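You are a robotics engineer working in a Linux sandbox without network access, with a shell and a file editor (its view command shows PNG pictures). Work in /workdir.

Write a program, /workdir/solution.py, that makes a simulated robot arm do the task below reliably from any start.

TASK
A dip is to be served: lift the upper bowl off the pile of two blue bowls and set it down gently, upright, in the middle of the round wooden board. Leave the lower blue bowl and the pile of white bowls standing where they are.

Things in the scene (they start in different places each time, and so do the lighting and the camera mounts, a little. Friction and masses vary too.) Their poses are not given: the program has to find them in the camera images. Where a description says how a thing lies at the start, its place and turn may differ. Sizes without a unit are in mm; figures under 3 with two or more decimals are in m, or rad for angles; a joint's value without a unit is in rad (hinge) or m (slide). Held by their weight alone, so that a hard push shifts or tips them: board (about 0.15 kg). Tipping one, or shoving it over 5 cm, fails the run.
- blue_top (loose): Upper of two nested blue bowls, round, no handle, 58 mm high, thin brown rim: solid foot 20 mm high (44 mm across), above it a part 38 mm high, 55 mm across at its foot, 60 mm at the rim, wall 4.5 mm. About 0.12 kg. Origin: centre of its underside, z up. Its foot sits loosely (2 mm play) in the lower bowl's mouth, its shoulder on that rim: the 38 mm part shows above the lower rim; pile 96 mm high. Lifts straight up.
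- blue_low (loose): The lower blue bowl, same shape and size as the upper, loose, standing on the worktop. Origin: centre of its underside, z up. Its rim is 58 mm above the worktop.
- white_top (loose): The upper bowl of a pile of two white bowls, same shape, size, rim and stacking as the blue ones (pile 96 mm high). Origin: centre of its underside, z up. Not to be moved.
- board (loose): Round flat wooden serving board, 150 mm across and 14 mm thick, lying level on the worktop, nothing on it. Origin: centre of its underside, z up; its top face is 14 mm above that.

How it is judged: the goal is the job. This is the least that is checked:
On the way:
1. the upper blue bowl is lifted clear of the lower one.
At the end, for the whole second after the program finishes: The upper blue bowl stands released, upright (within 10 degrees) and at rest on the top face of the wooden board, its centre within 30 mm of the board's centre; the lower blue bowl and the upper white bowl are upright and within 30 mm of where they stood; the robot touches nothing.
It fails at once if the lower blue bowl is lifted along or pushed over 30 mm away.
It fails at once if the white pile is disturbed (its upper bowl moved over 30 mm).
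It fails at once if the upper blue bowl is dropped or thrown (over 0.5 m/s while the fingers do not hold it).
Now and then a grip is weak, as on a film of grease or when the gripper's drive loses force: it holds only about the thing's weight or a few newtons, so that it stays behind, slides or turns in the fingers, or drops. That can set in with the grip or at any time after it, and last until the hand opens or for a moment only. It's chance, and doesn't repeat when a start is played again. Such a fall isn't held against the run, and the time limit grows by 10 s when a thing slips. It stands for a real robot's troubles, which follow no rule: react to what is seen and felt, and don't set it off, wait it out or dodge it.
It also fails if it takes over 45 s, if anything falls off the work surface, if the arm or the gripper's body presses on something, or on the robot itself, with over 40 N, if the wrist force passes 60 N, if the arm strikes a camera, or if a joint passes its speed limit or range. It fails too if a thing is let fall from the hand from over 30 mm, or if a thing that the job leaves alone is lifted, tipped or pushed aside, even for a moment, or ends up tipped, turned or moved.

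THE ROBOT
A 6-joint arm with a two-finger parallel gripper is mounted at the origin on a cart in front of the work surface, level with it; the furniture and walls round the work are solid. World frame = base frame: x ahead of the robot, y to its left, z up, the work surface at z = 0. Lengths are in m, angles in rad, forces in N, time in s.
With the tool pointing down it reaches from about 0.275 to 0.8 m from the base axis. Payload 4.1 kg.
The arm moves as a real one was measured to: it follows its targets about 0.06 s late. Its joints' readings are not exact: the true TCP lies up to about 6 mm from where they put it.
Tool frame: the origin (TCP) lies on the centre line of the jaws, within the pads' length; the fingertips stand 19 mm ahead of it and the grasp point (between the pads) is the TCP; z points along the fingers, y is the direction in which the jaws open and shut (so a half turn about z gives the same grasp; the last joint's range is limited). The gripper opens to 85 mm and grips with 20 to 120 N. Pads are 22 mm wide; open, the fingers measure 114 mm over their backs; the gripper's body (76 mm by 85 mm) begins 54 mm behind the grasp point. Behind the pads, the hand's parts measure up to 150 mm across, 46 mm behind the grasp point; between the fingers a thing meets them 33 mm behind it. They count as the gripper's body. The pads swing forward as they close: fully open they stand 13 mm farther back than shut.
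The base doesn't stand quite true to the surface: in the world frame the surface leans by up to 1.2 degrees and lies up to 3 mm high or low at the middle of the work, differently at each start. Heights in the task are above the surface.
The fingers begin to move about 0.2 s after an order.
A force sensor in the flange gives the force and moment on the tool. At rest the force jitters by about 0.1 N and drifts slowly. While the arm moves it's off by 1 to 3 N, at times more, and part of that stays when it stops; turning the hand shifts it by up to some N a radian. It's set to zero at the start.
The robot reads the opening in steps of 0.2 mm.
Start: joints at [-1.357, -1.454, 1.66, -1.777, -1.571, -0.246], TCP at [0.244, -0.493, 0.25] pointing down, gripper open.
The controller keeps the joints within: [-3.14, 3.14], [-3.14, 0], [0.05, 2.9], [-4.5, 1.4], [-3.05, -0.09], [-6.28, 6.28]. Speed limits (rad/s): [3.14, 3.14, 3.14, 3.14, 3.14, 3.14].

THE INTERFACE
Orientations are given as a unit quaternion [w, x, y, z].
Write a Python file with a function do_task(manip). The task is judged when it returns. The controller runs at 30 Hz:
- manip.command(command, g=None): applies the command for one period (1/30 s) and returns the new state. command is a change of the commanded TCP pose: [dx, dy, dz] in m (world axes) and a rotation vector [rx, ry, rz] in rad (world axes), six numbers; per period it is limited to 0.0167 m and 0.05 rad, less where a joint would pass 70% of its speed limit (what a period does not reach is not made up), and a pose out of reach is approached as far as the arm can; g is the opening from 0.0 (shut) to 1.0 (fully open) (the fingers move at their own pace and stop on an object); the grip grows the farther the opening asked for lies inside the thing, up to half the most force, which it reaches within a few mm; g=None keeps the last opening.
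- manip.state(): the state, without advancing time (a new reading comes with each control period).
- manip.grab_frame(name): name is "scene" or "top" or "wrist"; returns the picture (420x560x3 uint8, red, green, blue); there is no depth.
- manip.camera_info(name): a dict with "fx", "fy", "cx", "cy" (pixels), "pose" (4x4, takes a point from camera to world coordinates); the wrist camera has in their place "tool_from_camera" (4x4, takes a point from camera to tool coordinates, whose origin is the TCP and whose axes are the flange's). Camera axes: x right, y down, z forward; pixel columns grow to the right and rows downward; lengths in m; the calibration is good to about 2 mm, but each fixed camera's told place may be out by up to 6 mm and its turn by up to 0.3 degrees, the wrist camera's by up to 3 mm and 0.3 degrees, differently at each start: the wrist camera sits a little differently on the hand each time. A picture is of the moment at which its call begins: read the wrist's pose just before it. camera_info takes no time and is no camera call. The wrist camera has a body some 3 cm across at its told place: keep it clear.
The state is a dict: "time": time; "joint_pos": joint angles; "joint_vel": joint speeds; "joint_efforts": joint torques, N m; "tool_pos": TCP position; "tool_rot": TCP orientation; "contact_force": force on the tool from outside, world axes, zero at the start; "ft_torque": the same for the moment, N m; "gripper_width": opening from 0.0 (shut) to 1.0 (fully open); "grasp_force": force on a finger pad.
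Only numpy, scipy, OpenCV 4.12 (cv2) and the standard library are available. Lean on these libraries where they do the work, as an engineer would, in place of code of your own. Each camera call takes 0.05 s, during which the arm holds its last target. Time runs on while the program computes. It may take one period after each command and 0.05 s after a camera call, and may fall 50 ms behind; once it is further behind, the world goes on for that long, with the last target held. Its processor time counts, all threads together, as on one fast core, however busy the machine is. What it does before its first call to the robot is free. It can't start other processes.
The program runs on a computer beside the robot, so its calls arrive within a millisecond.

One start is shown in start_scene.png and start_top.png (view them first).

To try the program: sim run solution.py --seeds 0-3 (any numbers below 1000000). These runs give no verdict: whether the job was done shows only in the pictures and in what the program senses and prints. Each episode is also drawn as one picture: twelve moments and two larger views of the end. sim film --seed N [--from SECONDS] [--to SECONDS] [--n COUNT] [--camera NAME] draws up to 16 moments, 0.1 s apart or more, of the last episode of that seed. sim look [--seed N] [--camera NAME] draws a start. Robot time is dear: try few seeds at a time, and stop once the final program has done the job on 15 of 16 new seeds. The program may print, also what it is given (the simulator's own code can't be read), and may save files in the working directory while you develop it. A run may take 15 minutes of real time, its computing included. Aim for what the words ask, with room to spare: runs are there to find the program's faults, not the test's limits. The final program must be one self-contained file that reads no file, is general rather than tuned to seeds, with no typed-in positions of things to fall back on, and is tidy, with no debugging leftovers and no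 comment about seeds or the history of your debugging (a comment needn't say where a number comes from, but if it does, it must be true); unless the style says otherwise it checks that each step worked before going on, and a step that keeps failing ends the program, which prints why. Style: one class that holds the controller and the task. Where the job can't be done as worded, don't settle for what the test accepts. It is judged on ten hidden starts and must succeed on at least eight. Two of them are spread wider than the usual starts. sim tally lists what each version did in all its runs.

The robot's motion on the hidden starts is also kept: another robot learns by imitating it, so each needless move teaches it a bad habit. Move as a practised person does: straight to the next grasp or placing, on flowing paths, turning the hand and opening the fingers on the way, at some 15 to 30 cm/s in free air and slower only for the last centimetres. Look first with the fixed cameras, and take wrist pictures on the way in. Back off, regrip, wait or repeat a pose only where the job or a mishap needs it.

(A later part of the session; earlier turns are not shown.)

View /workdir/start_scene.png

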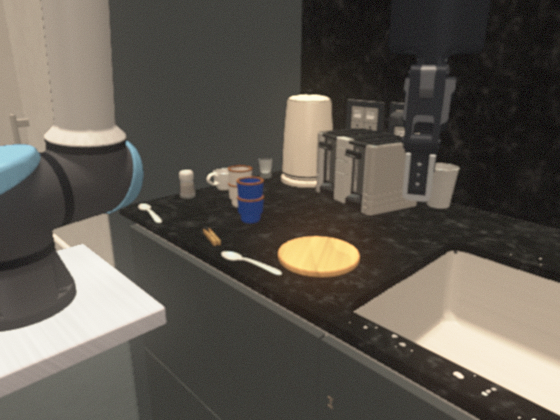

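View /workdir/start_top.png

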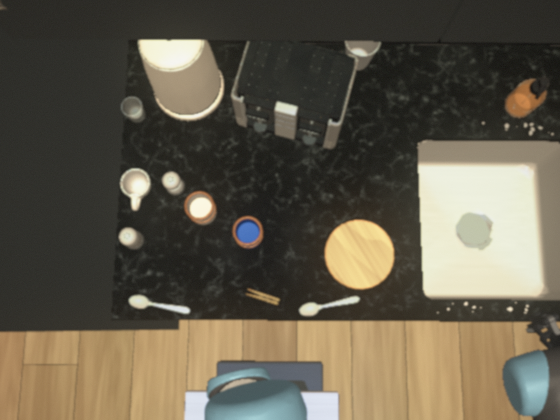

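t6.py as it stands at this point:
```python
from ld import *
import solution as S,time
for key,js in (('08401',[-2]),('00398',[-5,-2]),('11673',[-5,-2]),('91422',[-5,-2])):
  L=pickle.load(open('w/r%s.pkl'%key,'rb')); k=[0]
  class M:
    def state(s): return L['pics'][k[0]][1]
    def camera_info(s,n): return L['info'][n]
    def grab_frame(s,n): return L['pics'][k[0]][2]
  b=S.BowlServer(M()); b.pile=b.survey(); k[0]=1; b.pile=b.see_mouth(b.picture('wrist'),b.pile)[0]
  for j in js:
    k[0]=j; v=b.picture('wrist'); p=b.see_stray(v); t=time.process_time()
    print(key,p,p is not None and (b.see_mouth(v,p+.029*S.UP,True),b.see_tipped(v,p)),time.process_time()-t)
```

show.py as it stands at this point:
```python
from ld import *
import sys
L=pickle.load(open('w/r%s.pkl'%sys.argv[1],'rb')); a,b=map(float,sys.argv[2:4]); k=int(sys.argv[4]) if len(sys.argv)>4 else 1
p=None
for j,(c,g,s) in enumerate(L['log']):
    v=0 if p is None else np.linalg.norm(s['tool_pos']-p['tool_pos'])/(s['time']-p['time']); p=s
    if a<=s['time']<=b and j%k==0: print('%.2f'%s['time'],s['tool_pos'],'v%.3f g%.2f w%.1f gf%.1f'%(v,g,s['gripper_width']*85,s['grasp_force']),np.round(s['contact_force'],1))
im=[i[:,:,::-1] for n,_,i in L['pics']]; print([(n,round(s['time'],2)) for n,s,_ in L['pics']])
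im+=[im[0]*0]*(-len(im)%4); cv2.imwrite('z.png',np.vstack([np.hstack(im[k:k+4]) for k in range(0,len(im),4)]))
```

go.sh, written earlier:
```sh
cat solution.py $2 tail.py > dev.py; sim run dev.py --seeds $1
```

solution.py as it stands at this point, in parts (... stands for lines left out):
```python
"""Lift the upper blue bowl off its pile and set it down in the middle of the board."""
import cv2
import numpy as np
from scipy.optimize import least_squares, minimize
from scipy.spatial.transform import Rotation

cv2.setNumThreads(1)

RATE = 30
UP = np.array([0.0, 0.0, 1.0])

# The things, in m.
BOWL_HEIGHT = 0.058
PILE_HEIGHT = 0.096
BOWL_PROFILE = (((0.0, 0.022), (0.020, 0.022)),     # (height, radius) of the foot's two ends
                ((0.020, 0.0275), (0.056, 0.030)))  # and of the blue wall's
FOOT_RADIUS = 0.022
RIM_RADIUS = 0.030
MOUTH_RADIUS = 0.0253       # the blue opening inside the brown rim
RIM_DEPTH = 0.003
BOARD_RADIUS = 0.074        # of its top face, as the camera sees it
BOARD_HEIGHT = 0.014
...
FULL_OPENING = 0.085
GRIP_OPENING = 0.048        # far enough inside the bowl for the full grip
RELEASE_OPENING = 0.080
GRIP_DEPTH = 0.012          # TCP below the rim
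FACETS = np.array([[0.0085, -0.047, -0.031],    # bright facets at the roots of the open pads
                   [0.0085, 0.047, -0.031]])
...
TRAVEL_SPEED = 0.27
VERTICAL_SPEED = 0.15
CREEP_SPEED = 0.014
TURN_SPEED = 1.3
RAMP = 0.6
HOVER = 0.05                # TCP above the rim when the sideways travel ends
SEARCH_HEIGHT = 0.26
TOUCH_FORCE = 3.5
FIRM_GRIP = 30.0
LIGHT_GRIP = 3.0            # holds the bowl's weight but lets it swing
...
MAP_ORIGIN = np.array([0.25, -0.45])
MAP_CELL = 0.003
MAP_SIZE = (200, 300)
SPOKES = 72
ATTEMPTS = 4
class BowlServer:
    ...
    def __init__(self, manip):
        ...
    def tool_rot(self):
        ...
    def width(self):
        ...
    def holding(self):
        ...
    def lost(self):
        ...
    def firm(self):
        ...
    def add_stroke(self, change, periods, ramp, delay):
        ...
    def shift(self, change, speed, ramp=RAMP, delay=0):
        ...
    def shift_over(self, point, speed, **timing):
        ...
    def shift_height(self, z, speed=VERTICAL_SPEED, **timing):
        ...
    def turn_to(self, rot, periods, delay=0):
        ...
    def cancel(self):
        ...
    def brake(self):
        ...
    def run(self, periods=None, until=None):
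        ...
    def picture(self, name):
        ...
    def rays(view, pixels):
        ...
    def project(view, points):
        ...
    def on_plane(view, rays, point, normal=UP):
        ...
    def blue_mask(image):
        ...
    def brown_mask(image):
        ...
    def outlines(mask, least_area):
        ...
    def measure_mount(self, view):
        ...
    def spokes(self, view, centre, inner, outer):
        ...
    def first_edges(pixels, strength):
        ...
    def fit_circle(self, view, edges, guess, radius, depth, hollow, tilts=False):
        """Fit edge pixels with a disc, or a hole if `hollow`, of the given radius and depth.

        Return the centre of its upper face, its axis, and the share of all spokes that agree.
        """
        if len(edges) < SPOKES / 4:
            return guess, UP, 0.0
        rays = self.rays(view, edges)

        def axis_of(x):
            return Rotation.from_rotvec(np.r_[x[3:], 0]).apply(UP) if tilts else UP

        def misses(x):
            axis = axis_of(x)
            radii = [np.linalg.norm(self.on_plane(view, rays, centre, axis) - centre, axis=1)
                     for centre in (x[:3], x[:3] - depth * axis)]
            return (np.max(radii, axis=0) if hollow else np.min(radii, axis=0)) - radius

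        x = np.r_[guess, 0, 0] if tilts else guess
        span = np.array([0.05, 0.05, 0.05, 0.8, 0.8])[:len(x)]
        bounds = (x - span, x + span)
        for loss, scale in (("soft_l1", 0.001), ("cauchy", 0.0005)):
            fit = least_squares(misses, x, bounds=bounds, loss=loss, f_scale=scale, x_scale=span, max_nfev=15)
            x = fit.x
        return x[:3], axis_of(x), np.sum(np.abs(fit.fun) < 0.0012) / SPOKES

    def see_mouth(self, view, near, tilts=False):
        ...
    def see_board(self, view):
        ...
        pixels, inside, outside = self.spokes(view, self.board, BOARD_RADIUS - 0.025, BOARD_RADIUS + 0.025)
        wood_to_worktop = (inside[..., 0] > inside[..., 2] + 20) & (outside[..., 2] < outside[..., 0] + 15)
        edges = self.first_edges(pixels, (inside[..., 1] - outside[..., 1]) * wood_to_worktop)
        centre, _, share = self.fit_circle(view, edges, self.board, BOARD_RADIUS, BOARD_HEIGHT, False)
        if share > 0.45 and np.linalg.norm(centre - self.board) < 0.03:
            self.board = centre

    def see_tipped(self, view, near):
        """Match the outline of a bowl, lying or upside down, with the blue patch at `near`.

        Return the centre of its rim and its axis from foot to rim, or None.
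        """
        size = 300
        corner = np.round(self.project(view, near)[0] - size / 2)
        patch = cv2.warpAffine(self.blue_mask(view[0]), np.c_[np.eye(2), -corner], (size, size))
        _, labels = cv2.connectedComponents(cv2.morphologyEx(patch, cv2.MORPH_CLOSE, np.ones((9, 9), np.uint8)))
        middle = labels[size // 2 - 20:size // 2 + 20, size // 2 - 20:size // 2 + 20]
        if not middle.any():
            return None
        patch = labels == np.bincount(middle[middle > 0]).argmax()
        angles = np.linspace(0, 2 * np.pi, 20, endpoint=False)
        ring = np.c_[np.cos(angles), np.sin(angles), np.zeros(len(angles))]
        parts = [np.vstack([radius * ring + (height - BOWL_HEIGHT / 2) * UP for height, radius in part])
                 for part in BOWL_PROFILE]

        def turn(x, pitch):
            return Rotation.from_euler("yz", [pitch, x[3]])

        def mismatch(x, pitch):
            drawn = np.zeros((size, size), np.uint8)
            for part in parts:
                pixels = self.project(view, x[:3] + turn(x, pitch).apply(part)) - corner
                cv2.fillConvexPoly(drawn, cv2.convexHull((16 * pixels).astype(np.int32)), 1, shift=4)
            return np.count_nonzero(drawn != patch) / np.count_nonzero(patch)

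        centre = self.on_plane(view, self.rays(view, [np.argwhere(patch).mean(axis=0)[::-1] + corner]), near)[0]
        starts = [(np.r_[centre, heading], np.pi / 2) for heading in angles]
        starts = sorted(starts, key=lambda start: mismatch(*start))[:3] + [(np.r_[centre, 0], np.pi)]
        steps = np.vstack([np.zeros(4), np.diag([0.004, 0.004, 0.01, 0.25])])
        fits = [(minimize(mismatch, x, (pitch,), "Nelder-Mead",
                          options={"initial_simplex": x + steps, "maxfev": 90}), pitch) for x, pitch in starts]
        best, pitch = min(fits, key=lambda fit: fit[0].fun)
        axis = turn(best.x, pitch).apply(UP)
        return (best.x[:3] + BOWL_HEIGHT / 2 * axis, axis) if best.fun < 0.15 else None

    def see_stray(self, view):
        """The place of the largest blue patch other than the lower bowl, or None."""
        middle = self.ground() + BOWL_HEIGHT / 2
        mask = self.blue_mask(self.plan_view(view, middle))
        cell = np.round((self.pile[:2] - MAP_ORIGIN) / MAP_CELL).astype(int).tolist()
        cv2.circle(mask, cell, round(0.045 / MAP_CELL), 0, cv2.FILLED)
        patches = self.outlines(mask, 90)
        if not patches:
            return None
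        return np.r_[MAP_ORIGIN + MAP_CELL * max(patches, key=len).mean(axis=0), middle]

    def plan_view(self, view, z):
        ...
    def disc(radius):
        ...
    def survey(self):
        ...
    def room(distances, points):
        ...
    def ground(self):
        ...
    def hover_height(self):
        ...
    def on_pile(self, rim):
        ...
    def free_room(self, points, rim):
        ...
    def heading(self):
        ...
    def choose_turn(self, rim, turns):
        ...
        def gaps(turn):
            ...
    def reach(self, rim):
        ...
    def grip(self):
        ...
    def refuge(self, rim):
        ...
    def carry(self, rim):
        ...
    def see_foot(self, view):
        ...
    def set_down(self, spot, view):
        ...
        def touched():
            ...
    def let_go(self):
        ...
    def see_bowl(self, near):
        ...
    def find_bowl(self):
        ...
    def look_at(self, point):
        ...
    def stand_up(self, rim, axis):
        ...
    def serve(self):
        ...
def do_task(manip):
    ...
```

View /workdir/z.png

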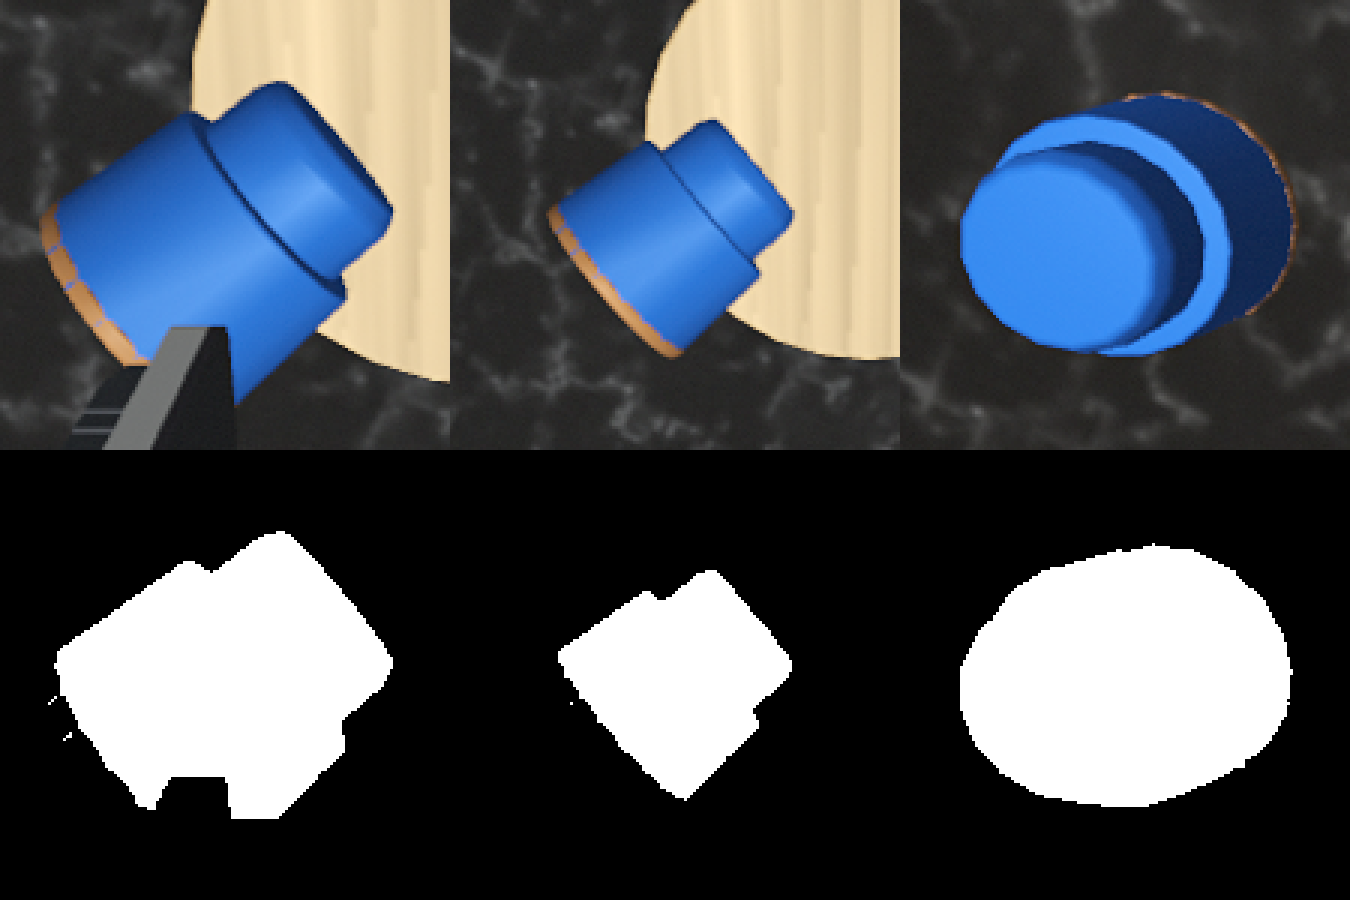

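```bash
cd /workdir; python3 - <<'E'
s=open('solution.py').read()
a=s.index("    def see_tipped("); b=s.index("    def see_stray(")
s=s[:a]+'''    def see_tipped(self, view, near):
        """Match the outline of a bowl, lying or upside down, with the blue patch at `near`.

        Return the centre of its rim and its axis from foot to rim, or None.
        """
        mask = cv2.morphologyEx(self.blue_mask(view[0]), cv2.MORPH_CLOSE, np.ones((9, 9), np.uint8))
        patches = self.outlines(mask, 1500)
        if not patches:
            return None
        centres = self.on_plane(view, self.rays(view, [patch.mean(axis=0) for patch in patches]), near)
        nearest = np.linalg.norm(centres - near, axis=1).argmin()
        outline = patches[nearest][::4]
        angles = np.linspace(0, 2 * np.pi, 48, endpoint=False)
        ring = np.c_[np.cos(angles), np.sin(angles), np.zeros(len(angles))]
        parts = [np.vstack([radius * ring[::2] + (height - BOWL_HEIGHT / 2) * UP for height, radius in part])
                 for part in BOWL_PROFILE]

        def misses(x):
            """How many pixels each outline point lies outside the two convex parts."""
            turn = Rotation.from_euler("yz", x[3:])
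            extents = [(self.project(view, x[:3] + turn.apply(part)) @ ring[:, :2].T).max(axis=0) for part in parts]
            return np.min([(outline @ ring[:, :2].T - extent).max(axis=1) for extent in extents], axis=0) + 0.5

        starts = [(np.pi / 2, heading) for heading in angles[::6]] + [(np.pi, 0)]
        best = min((least_squares(misses, np.r_[centres[nearest], start], loss="soft_l1",
                                  x_scale=[0.01, 0.01, 0.01, 0.3, 0.3], max_nfev=15) for start in starts),
                   key=lambda fit: fit.cost)
        if np.mean(np.abs(best.fun) < 2) < 0.7 or np.linalg.norm(best.x[:3] - near) > 0.05:
            return None
        axis = Rotation.from_euler("yz", best.x[3:]).apply(UP)
        return best.x[:3] + BOWL_HEIGHT / 2 * axis, axis

'''+s[b:]
s=s.replace("least_squares, minimize","least_squares").replace("(((0.0, 0.022), (0.020, 0.022)), ","(((0.0, 0.019), (0.020, 0.022)), ").replace("((0.020, 0.0275), (0.056, 0.030))","((0.020, 0.027), (0.055, 0.0295))")
open('solution.py','w').write(s)
E
python3 t6.py;  sh go.sh 21-23 i1.py
```

```text
08401 [ 0.472  -0.0763  0.0297] (None, None) 0.18443490699999998
00398 [0.5671 0.0521 0.0282] (None, (array([0.5778, 0.0641, 0.0509]), array([0.4156, 0.8605, 0.2948]))) 0.22883465399999992
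00398 [0.5658 0.0468 0.0282] (None, (array([0.5774, 0.0647, 0.0489]), array([0.4189, 0.8697, 0.2611]))) 0.20691270900000003
11673 [0.5471 0.0506 0.0297] ((array([0.5491, 0.0364, 0.0593]), array([0.0034, 0.0031, 1.    ])), (array([ 0.5485,  0.0449, -0.001 ]), array([ 0.0068,  0.0023, -1.    ]))) 0.17694407499999976
11673 [0.5474 0.0473 0.0297] ((array([0.5485, 0.0368, 0.0584]), array([ 0.0048, -0.0137,  0.9999])), (array([ 0.5483,  0.0433, -0.0008]), array([ 0.018 ,  0.0008, -0.9998]))) 0.16924169300000003
91422 [ 0.6053 -0.0467  0.0343] (None, (array([ 0.6062, -0.0459,  0.0041]), array([ 0.0138,  0.001 , -0.9999]))) 0.27970352100000007
91422 [ 0.6045 -0.0476  0.0343] (None, (array([ 0.6061, -0.0454,  0.0033]), array([ 0.0016,  0.0001, -1.    ]))) 0.1730416130000001
seed 21: ran (15.48 s)
  peaks (forces smoothed over 0.04 s; joint_speed as a share of its limit): {'wrist_N': 10.8, 'joint_speed': 0.4}
  printed:
    inject 1.16
    The bowl slipped out of the fingers.
    found [0.59610809 0.13312431 0.0954535 ] [0.02012279 0.00705665 0.99977261] [0.12618755 0.03038303 0.02287071]
    found [0.46909985 0.1051077  0.07339418] [0.0013998  0.00266374 0.99999547] [0.00073091 0.00093789 0.00071933]
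    The bowl stands 1 mm from the middle of the board.
    log 08401
seed 22: ran (31.49 s, 0.47 s of it while the program computed)
  peaks (forces smoothed over 0.04 s; joint_speed as a share of its limit): {'wrist_N': 7.91, 'joint_speed': 0.42}
  printed:
    inject 0.97
    The bowl slipped out of the fingers.
    found [ 0.51066818 -0.13857955  0.11009743] [-0.23077454 -0.15126617  0.96117723] [ 0.00313401 -0.1294163   0.04196573]
    found [0.57804234 0.06452605 0.04930429] [0.41749022 0.86698468 0.27210198] [0.03290881 0.01463074 0.02113896]
    swung None [0.56844006 0.0445854  0.08886225] 0.05920000000000003 6.111532404902391
    found [0.57224428 0.05538551 0.04733669] [0.41914339 0.87065325 0.2574524 ] [0.02741645 0.00600989 0.01948255]
    swung None [0.56260399 0.03536049 0.08718764] 0.05920000000000003 6.267441707896069
    found [0.56563077 0.04493734 0.04757221] [0.39467279 0.87959171 0.26561591] [ 0.02233368 -0.00505225  0.01935821]
    Stopped: the bowl is not on the board after 4 attempts
    log 00398
seed 23: ran (16.78 s)
  peaks (forces smoothed over 0.04 s; joint_speed as a share of its limit): {'wrist_N': 11.85, 'joint_speed': 0.39}
  printed:
    inject 1.05
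    The bowl slipped out of the fingers.
    found [0.54861702 0.03499714 0.05921213] [ 0.00166075 -0.00882848  0.99995965] [ 0.10268621  0.22850235 -0.01278552]
    found [ 0.44677998 -0.18519352  0.07529561] [-0.0023168  -0.00268418  0.99999371] [-0.00029856  0.00103879  0.00021131]
    The bowl stands 1 mm from the middle of the board.
    log 11673
seed 21 drawn, picture: /workdir/pics/film_39_21.png
seed 22 drawn, picture: /workdir/pics/film_39_22.png
seed 23 drawn, picture: /workdir/pics/film_39_23.png
3 run
```

View /workdir/pics/film_39_21.png

```bash
cd /workdir; python3 show.py 08401 3.8 6.4 2; cp z.png z1.png; python3 show.py 00398 11 19 3
```

View /workdir/z1.png

View /workdir/z.png

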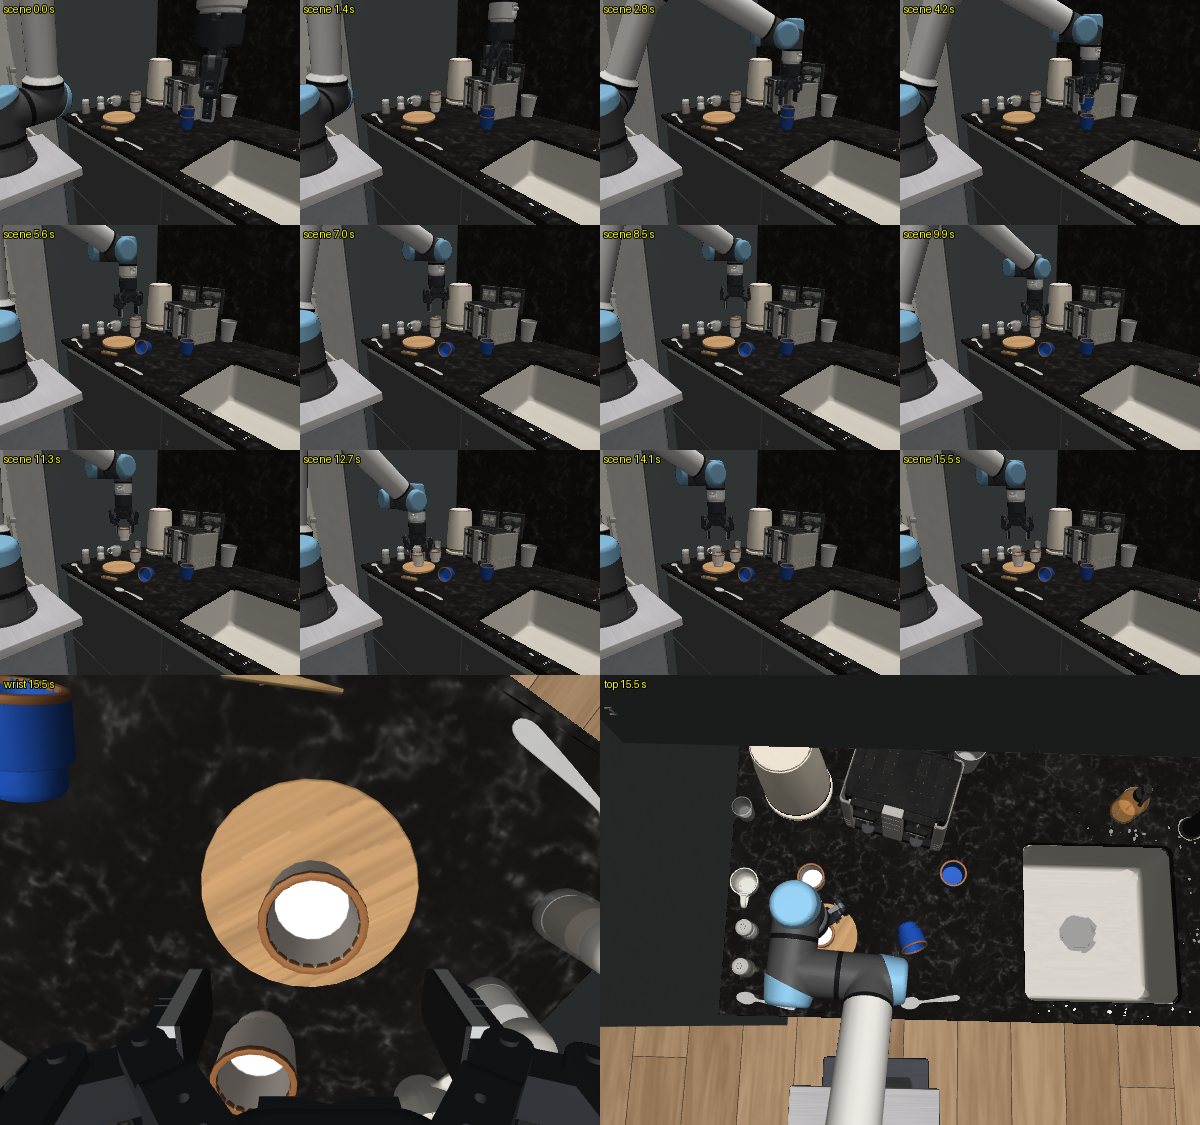

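```text
3.80 [ 0.6125 -0.1764  0.0895] v0.052 g0.56 w58.6 gf64.4 [ 0.2 -0.6 -2.1]
3.87 [ 0.6125 -0.1764  0.0945] v0.084 g0.56 w58.6 gf64.4 [-0.2 -0.6 -2.8]
3.93 [ 0.6125 -0.1764  0.1015] v0.112 g0.56 w58.6 gf64.4 [-0.8  0.2 -1.7]
4.00 [ 0.6126 -0.1764  0.1097] v0.127 g0.56 w58.6 gf64.4 [ 0.3 -0.3 -0.8]
4.07 [ 0.6125 -0.1761  0.118 ] v0.122 g0.56 w58.6 gf64.4 [ 0.3 -1.3 -0.7]
4.13 [ 0.6119 -0.1748  0.125 ] v0.102 g0.56 w58.6 gf64.4 [ 1.3 -1.7 -0.8]
4.20 [ 0.6101 -0.1713  0.1299] v0.095 g0.56 w58.6 gf64.4 [ 1.1 -2.2 -0.9]
4.27 [ 0.6071 -0.1649  0.1329] v0.126 g0.56 w58.6 gf64.4 [ 2.2 -2.3 -0.9]
4.33 [ 0.6023 -0.155   0.1342] v0.179 g0.56 w58.6 gf64.4 [ 0.9 -0.9 -0.9]
4.40 [ 0.5961 -0.1422  0.1346] v0.224 g0.56 w58.6 gf64.4 [-0.2 -2.  -1.1]
4.47 [ 0.589  -0.1273  0.1346] v0.253 g0.56 w58.6 gf64.4 [ 1.1 -1.9 -1.5]
4.53 [ 0.5814 -0.1114  0.1346] v0.267 g0.56 w58.6 gf64.4 [ 0.7 -1.4 -0.9]
4.60 [ 0.5736 -0.0953  0.1346] v0.270 g0.56 w58.6 gf64.4 [ 0.3 -0.  -1.1]
4.67 [ 0.5658 -0.0791  0.1346] v0.268 g0.56 w58.6 gf64.4 [ 0.1  0.3 -2.1]
4.73 [ 0.5581 -0.063   0.1346] v0.269 g0.73 w58.6 gf64.4 [ 0.9 -0.  -1.9]
4.80 [ 0.5504 -0.0468  0.1346] v0.269 g0.73 w58.6 gf64.4 [ 1.3 -2.  -0.7]
4.87 [ 0.5426 -0.0307  0.1347] v0.268 g0.56 w58.6 gf64.4 [ 0.6 -0.5 -0.7]
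4.93 [ 0.5349 -0.0146  0.1347] v0.268 g0.56 w62.0 gf0.0 [-0.2  0.6  0.8]
5.00 [0.5272 0.0015 0.1347] v0.267 g0.56 w62.0 gf0.0 [ 0.6 -0.9  1.1]
5.07 [0.5194 0.0176 0.1348] v0.268 g0.56 w58.6 gf0.0 [0.7 0.2 0. ]
5.13 [0.5117 0.0337 0.1347] v0.269 g0.56 w49.2 gf0.0 [0.9 0.9 0.2]
5.20 [0.5045 0.0486 0.1347] v0.232 g0.94 w48.0 gf0.0 [-0.   1.2 -0.7]
5.27 [0.4999 0.0581 0.1348] v0.131 g0.94 w48.0 gf0.0 [-0.8  2.2 -0.6]
5.33 [0.4984 0.0613 0.1355] v0.031 g0.94 w48.0 gf0.0 [ 0.1  0.1 -0.5]
5.40 [0.4984 0.0613 0.1368] v0.023 g0.94 w56.3 gf0.0 [ 0.1 -0.2  0.3]
5.47 [0.4984 0.0612 0.1389] v0.033 g0.94 w65.9 gf0.0 [ 0.6  0.2 -0.1]
5.53 [0.4985 0.0611 0.1413] v0.038 g0.94 w75.0 gf0.0 [0.4 0.3 0.3]
5.60 [0.4985 0.0611 0.1437] v0.034 g0.94 w80.0 gf0.0 [ 0.5 -0.5 -0.1]
5.67 [0.4985 0.0611 0.1454] v0.024 g0.94 w80.0 gf0.0 [ 0.5  0.2 -0.1]
5.73 [0.4985 0.0611 0.1464] v0.011 g0.94 w80.0 gf0.0 [ 0.5 -0.   0.1]
5.80 [0.4985 0.0611 0.1467] v0.003 g0.94 w80.0 gf0.0 [ 0.4 -0.4 -0.2]
6.02 [0.4985 0.0611 0.1468] v0.001 g0.94 w80.0 gf0.0 [ 0.4 -0.4 -0.2]
6.08 [0.4986 0.0611 0.1467] v0.003 g0.94 w80.0 gf0.0 [ 0.2 -0.3 -0.2]
6.15 [0.4993 0.0615 0.1467] v0.016 g0.94 w80.0 gf0.0 [-0.4 -0.6  0.2]
6.22 [0.5014 0.0628 0.1467] v0.045 g0.94 w80.0 gf0.0 [-0.9 -0.7 -0. ]
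6.28 [0.506  0.0654 0.1468] v0.092 g0.94 w80.0 gf0.0 [-1. -1.  0.]
6.35 [0.5134 0.0698 0.1468] v0.143 g0.94 w80.0 gf0.0 [-0.7 -0.8 -0.2]
[('top', 0.0), ('wrist', 2.22), ('wrist', 5.8), ('wrist', 5.85), ('top', 5.9), ('wrist', 7.02), ('wrist', 7.23), ('wrist', 7.45), ('wrist', 8.67), ('wrist', 11.72), ('wrist', 14.13)]
11.06 [0.5768 0.0619 0.0969] v0.144 g1.00 w85.0 gf0.0 [0.3 2.1 0.1]
11.16 [0.5768 0.0619 0.0826] v0.143 g1.00 w85.0 gf0.0 [0.2 1.7 0.7]
11.26 [0.5767 0.0619 0.0691] v0.128 g1.00 w85.0 gf0.0 [0.4 1.6 0.4]
11.36 [0.5766 0.0619 0.0584] v0.094 g0.75 w85.0 gf0.0 [-0.5  1.7 -0. ]
11.46 [0.5767 0.0619 0.0521] v0.049 g0.75 w85.0 gf0.0 [-0.4  0.9 -1. ]
11.56 [0.5767 0.0619 0.0496] v0.015 g0.75 w77.4 gf0.0 [-0.1  1.  -0.3]
11.66 [0.5767 0.0619 0.0492] v0.001 g0.75 w64.6 gf0.0 [-0.1  1.2  0.3]
11.76 [0.5768 0.0619 0.0493] v0.001 g0.75 w63.9 gf0.0 [-0.2  1.1  0.4]
11.86 [0.5768 0.0619 0.0493] v0.001 g0.75 w63.9 gf0.0 [-0.1  0.8  0.2]
11.96 [0.5768 0.0619 0.0493] v0.001 g0.75 w63.9 gf0.0 [-0.2  0.9  0.2]
12.06 [0.5768 0.0619 0.0493] v0.001 g0.74 w63.6 gf0.0 [-0.3  1.   0.4]
12.16 [0.5768 0.0619 0.0493] v0.000 g0.74 w63.6 gf0.0 [-0.2  1.   0.3]
12.26 [0.5768 0.0619 0.0493] v0.001 g0.74 w63.3 gf0.0 [-0.2  1.  -0. ]
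12.36 [0.5768 0.0619 0.0493] v0.001 g0.74 w63.3 gf0.0 [-0.3  1.   0.2]
12.46 [0.5768 0.0619 0.0493] v0.000 g0.74 w62.8 gf0.0 [-0.2  0.9  0.2]
12.56 [0.5768 0.0619 0.0493] v0.001 g0.73 w62.8 gf0.0 [-0.4  0.9  0.4]
12.66 [0.5768 0.0619 0.0493] v0.001 g0.73 w62.8 gf0.0 [-0.2  1.   0.3]
12.76 [0.5768 0.0619 0.0493] v0.001 g0.73 w62.5 gf0.0 [-0.4  1.   0.3]
12.86 [0.5768 0.0619 0.0493] v0.001 g0.73 w62.5 gf0.0 [-0.4  0.7  0.3]
12.96 [0.5768 0.0619 0.0493] v0.001 g0.72 w62.0 gf0.0 [-0.3  1.1  0.3]
13.06 [0.5768 0.0619 0.0493] v0.001 g0.72 w62.0 gf0.0 [-0.3  0.9  0.3]
13.16 [0.5768 0.0619 0.0493] v0.000 g0.72 w61.6 gf0.0 [-0.1  0.8  0.2]
13.26 [0.5768 0.0619 0.0493] v0.000 g0.72 w61.6 gf0.0 [-0.3  1.   0.2]
13.36 [0.5768 0.0619 0.0493] v0.000 g0.72 w61.6 gf0.0 [-0.4  1.1  0.1]
13.46 [0.5768 0.0619 0.0493] v0.000 g0.72 w61.2 gf0.0 [-0.4  1.2  0.1]
13.56 [0.5768 0.0619 0.0493] v0.001 g0.72 w61.2 gf0.0 [-0.5  1.2  0.3]
13.66 [0.5768 0.0619 0.0493] v0.001 g0.71 w60.8 gf0.0 [-0.4  1.   0.3]
13.76 [0.5768 0.0619 0.0493] v0.001 g0.71 w60.8 gf0.0 [-0.   1.3  0.1]
13.86 [0.5768 0.0619 0.0493] v0.001 g0.71 w60.5 gf0.0 [-0.3  1.   0.1]
13.96 [0.5768 0.0619 0.0493] v0.000 g0.71 w60.4 gf0.0 [-0.4  1.   0.5]
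14.06 [0.5768 0.0619 0.0493] v0.001 g0.71 w60.4 gf0.0 [-0.2  1.1  0.1]
14.16 [0.5768 0.0619 0.0493] v0.001 g0.70 w60.0 gf0.1 [-0.3  1.1  0.4]
14.26 [0.5768 0.0619 0.0493] v0.001 g0.70 w60.0 gf0.1 [-0.2  0.9  0.4]
14.36 [0.5768 0.0619 0.0493] v0.001 g0.70 w59.5 gf0.7 [-0.2  1.   0.3]
14.46 [0.5768 0.0619 0.0493] v0.001 g0.70 w59.5 gf0.8 [-0.2  1.2  0.3]
14.56 [0.5768 0.0619 0.0494] v0.001 g0.70 w59.4 gf5.7 [-0.3  1.1  1. ]
14.66 [0.5768 0.0619 0.0494] v0.001 g0.70 w59.4 gf6.1 [-0.2  1.2  0.6]
14.76 [0.5767 0.0617 0.0497] v0.005 g0.70 w59.4 gf6.1 [-0.5  1.1 -0.6]
14.86 [0.5763 0.0611 0.0509] v0.020 g0.70 w59.4 gf6.1 [-0.5  0.9 -0.9]
14.96 [0.5756 0.0597 0.0537] v0.038 g0.70 w59.4 gf6.1 [-0.5  1.4 -1. ]
15.06 [0.5746 0.0577 0.0579] v0.053 g0.70 w59.4 gf6.1 [-0.4  1.8 -1.3]
15.16 [0.5735 0.0553 0.0629] v0.058 g0.70 w59.4 gf6.1 [ 0.2  1.9 -1.2]
15.26 [0.5723 0.0528 0.068 ] v0.058 g0.70 w59.4 gf6.1 [-0.1  1.6 -0.9]
15.36 [0.5711 0.0503 0.0732] v0.059 g0.70 w59.4 gf6.1 [-0.2  1.9 -0.8]
15.46 [0.57   0.0481 0.0782] v0.055 g0.70 w59.4 gf6.1 [-0.8  1.  -1. ]
15.56 [0.5692 0.0462 0.0828] v0.047 g0.70 w59.4 gf6.1 [-0.8  1.4 -0.8]
15.66 [0.5687 0.0451 0.0863] v0.031 g0.70 w59.4 gf6.1 [-0.7  1.3 -1. ]
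15.76 [0.5685 0.0447 0.0882] v0.014 g0.70 w59.4 gf6.1 [-0.4  1.1 -0.7]
15.86 [0.5684 0.0446 0.0888] v0.004 g0.70 w59.4 gf6.1 [-0.4  1.3 -0.8]
15.96 [0.5684 0.0446 0.0888] v0.001 g0.70 w59.4 gf6.1 [-0.3  1.1 -0.9]
16.06 [0.5684 0.0446 0.0888] v0.000 g0.70 w59.4 gf6.1 [-0.4  1.2 -1. ]
16.21 [0.5684 0.0446 0.0888] v0.001 g0.70 w59.4 gf6.1 [-0.3  1.1 -1.1]
16.31 [0.5684 0.0446 0.0886] v0.003 g0.70 w59.4 gf6.1 [-0.2  0.9 -1. ]
16.41 [0.5684 0.0446 0.0879] v0.009 g0.70 w59.4 gf6.1 [-0.3  1.5 -0.9]
16.51 [0.5684 0.0446 0.0863] v0.018 g0.70 w59.4 gf6.1 [-0.7  1.4 -0.5]
16.61 [0.5684 0.0446 0.0839] v0.026 g0.70 w59.4 gf6.1 [-0.9  1.7 -0.5]
16.71 [0.5684 0.0446 0.0811] v0.029 g0.70 w59.4 gf6.1 [-0.6  1.4 -0.2]
16.81 [0.5684 0.0446 0.0782] v0.029 g0.70 w59.4 gf6.1 [-0.3  1.8 -0.4]
16.91 [0.5684 0.0446 0.0754] v0.028 g0.70 w59.4 gf6.1 [-0.5  1.6 -1. ]
17.01 [0.5684 0.0446 0.0727] v0.026 g0.70 w59.4 gf6.1 [-1.1  0.8 -0.7]
17.11 [0.5684 0.0446 0.0706] v0.019 g0.70 w59.4 gf6.1 [-0.4  1.1 -0.3]
17.21 [0.5683 0.0446 0.0693] v0.010 g0.70 w59.4 gf6.1 [-0.3  1.  -0.7]
17.31 [0.5684 0.0446 0.0688] v0.004 g0.70 w59.4 gf6.1 [-0.4  1.2 -0.6]
17.46 [0.5684 0.0446 0.0688] v0.000 g0.94 w59.4 gf6.1 [-0.4  1.2 -0.7]
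17.56 [0.5684 0.0446 0.0688] v0.001 g0.94 w59.4 gf6.1 [-0.4  1.  -0.5]
17.66 [0.5684 0.0446 0.0688] v0.001 g0.94 w62.8 gf0.0 [-0.2  1.   0.6]
17.76 [0.5684 0.0446 0.0689] v0.001 g0.94 w76.4 gf0.0 [-0.2  1.1  0.4]
17.86 [0.5684 0.0446 0.069 ] v0.004 g0.94 w80.0 gf0.0 [-0.4  1.   0.3]
17.96 [0.5683 0.0446 0.0707] v0.024 g0.94 w80.0 gf0.0 [-0.9  1.4 -0. ]
18.06 [0.5683 0.0446 0.0757] v0.064 g0.94 w80.0 gf0.0 [-1.   1.2 -0.9]
18.16 [0.5683 0.0446 0.0851] v0.108 g0.94 w80.0 gf0.0 [-1.4  1.4 -0.8]
18.26 [0.5684 0.0446 0.0979] v0.136 g0.94 w80.0 gf0.0 [-0.7  1.6 -0.7]
18.36 [0.5684 0.0446 0.1121] v0.143 g0.94 w80.0 gf0.0 [ 0.2  1.8 -1. ]
18.46 [0.5685 0.0446 0.1254] v0.127 g0.94 w80.0 gf0.0 [0.2 0.7 1.3]
18.56 [0.5685 0.0446 0.1361] v0.093 g0.94 w80.0 gf0.0 [0.6 1.4 1.3]
18.66 [0.5686 0.0445 0.1425] v0.048 g0.94 w80.0 gf0.0 [-0.6  1.3 -0. ]
18.76 [0.5685 0.0446 0.1449] v0.014 g0.94 w80.0 gf0.0 [-0.1  1.6  0.4]
18.96 [0.5684 0.0446 0.1452] v0.000 g0.94 w80.0 gf0.0 [-0.5  1.3 -0.1]
[('top', 0.0), ('wrist', 1.95), ('wrist', 4.53), ('wrist', 5.42), ('wrist', 6.3), ('wrist', 6.92), ('wrist', 7.6), ('wrist', 7.65), ('top', 7.7), ('wrist', 9.12), ('wrist', 9.33), ('wrist', 16.06), ('wrist', 17.38), ('wrist', 18.82), ('wrist', 18.88), ('wrist', 19.66), ('wrist', 19.98), ('wrist', 26.12), ('wrist', 27.43), ('wrist', 28.88), ('wrist', 28.93), ('wrist', 29.72), ('wrist', 30.06)]
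```

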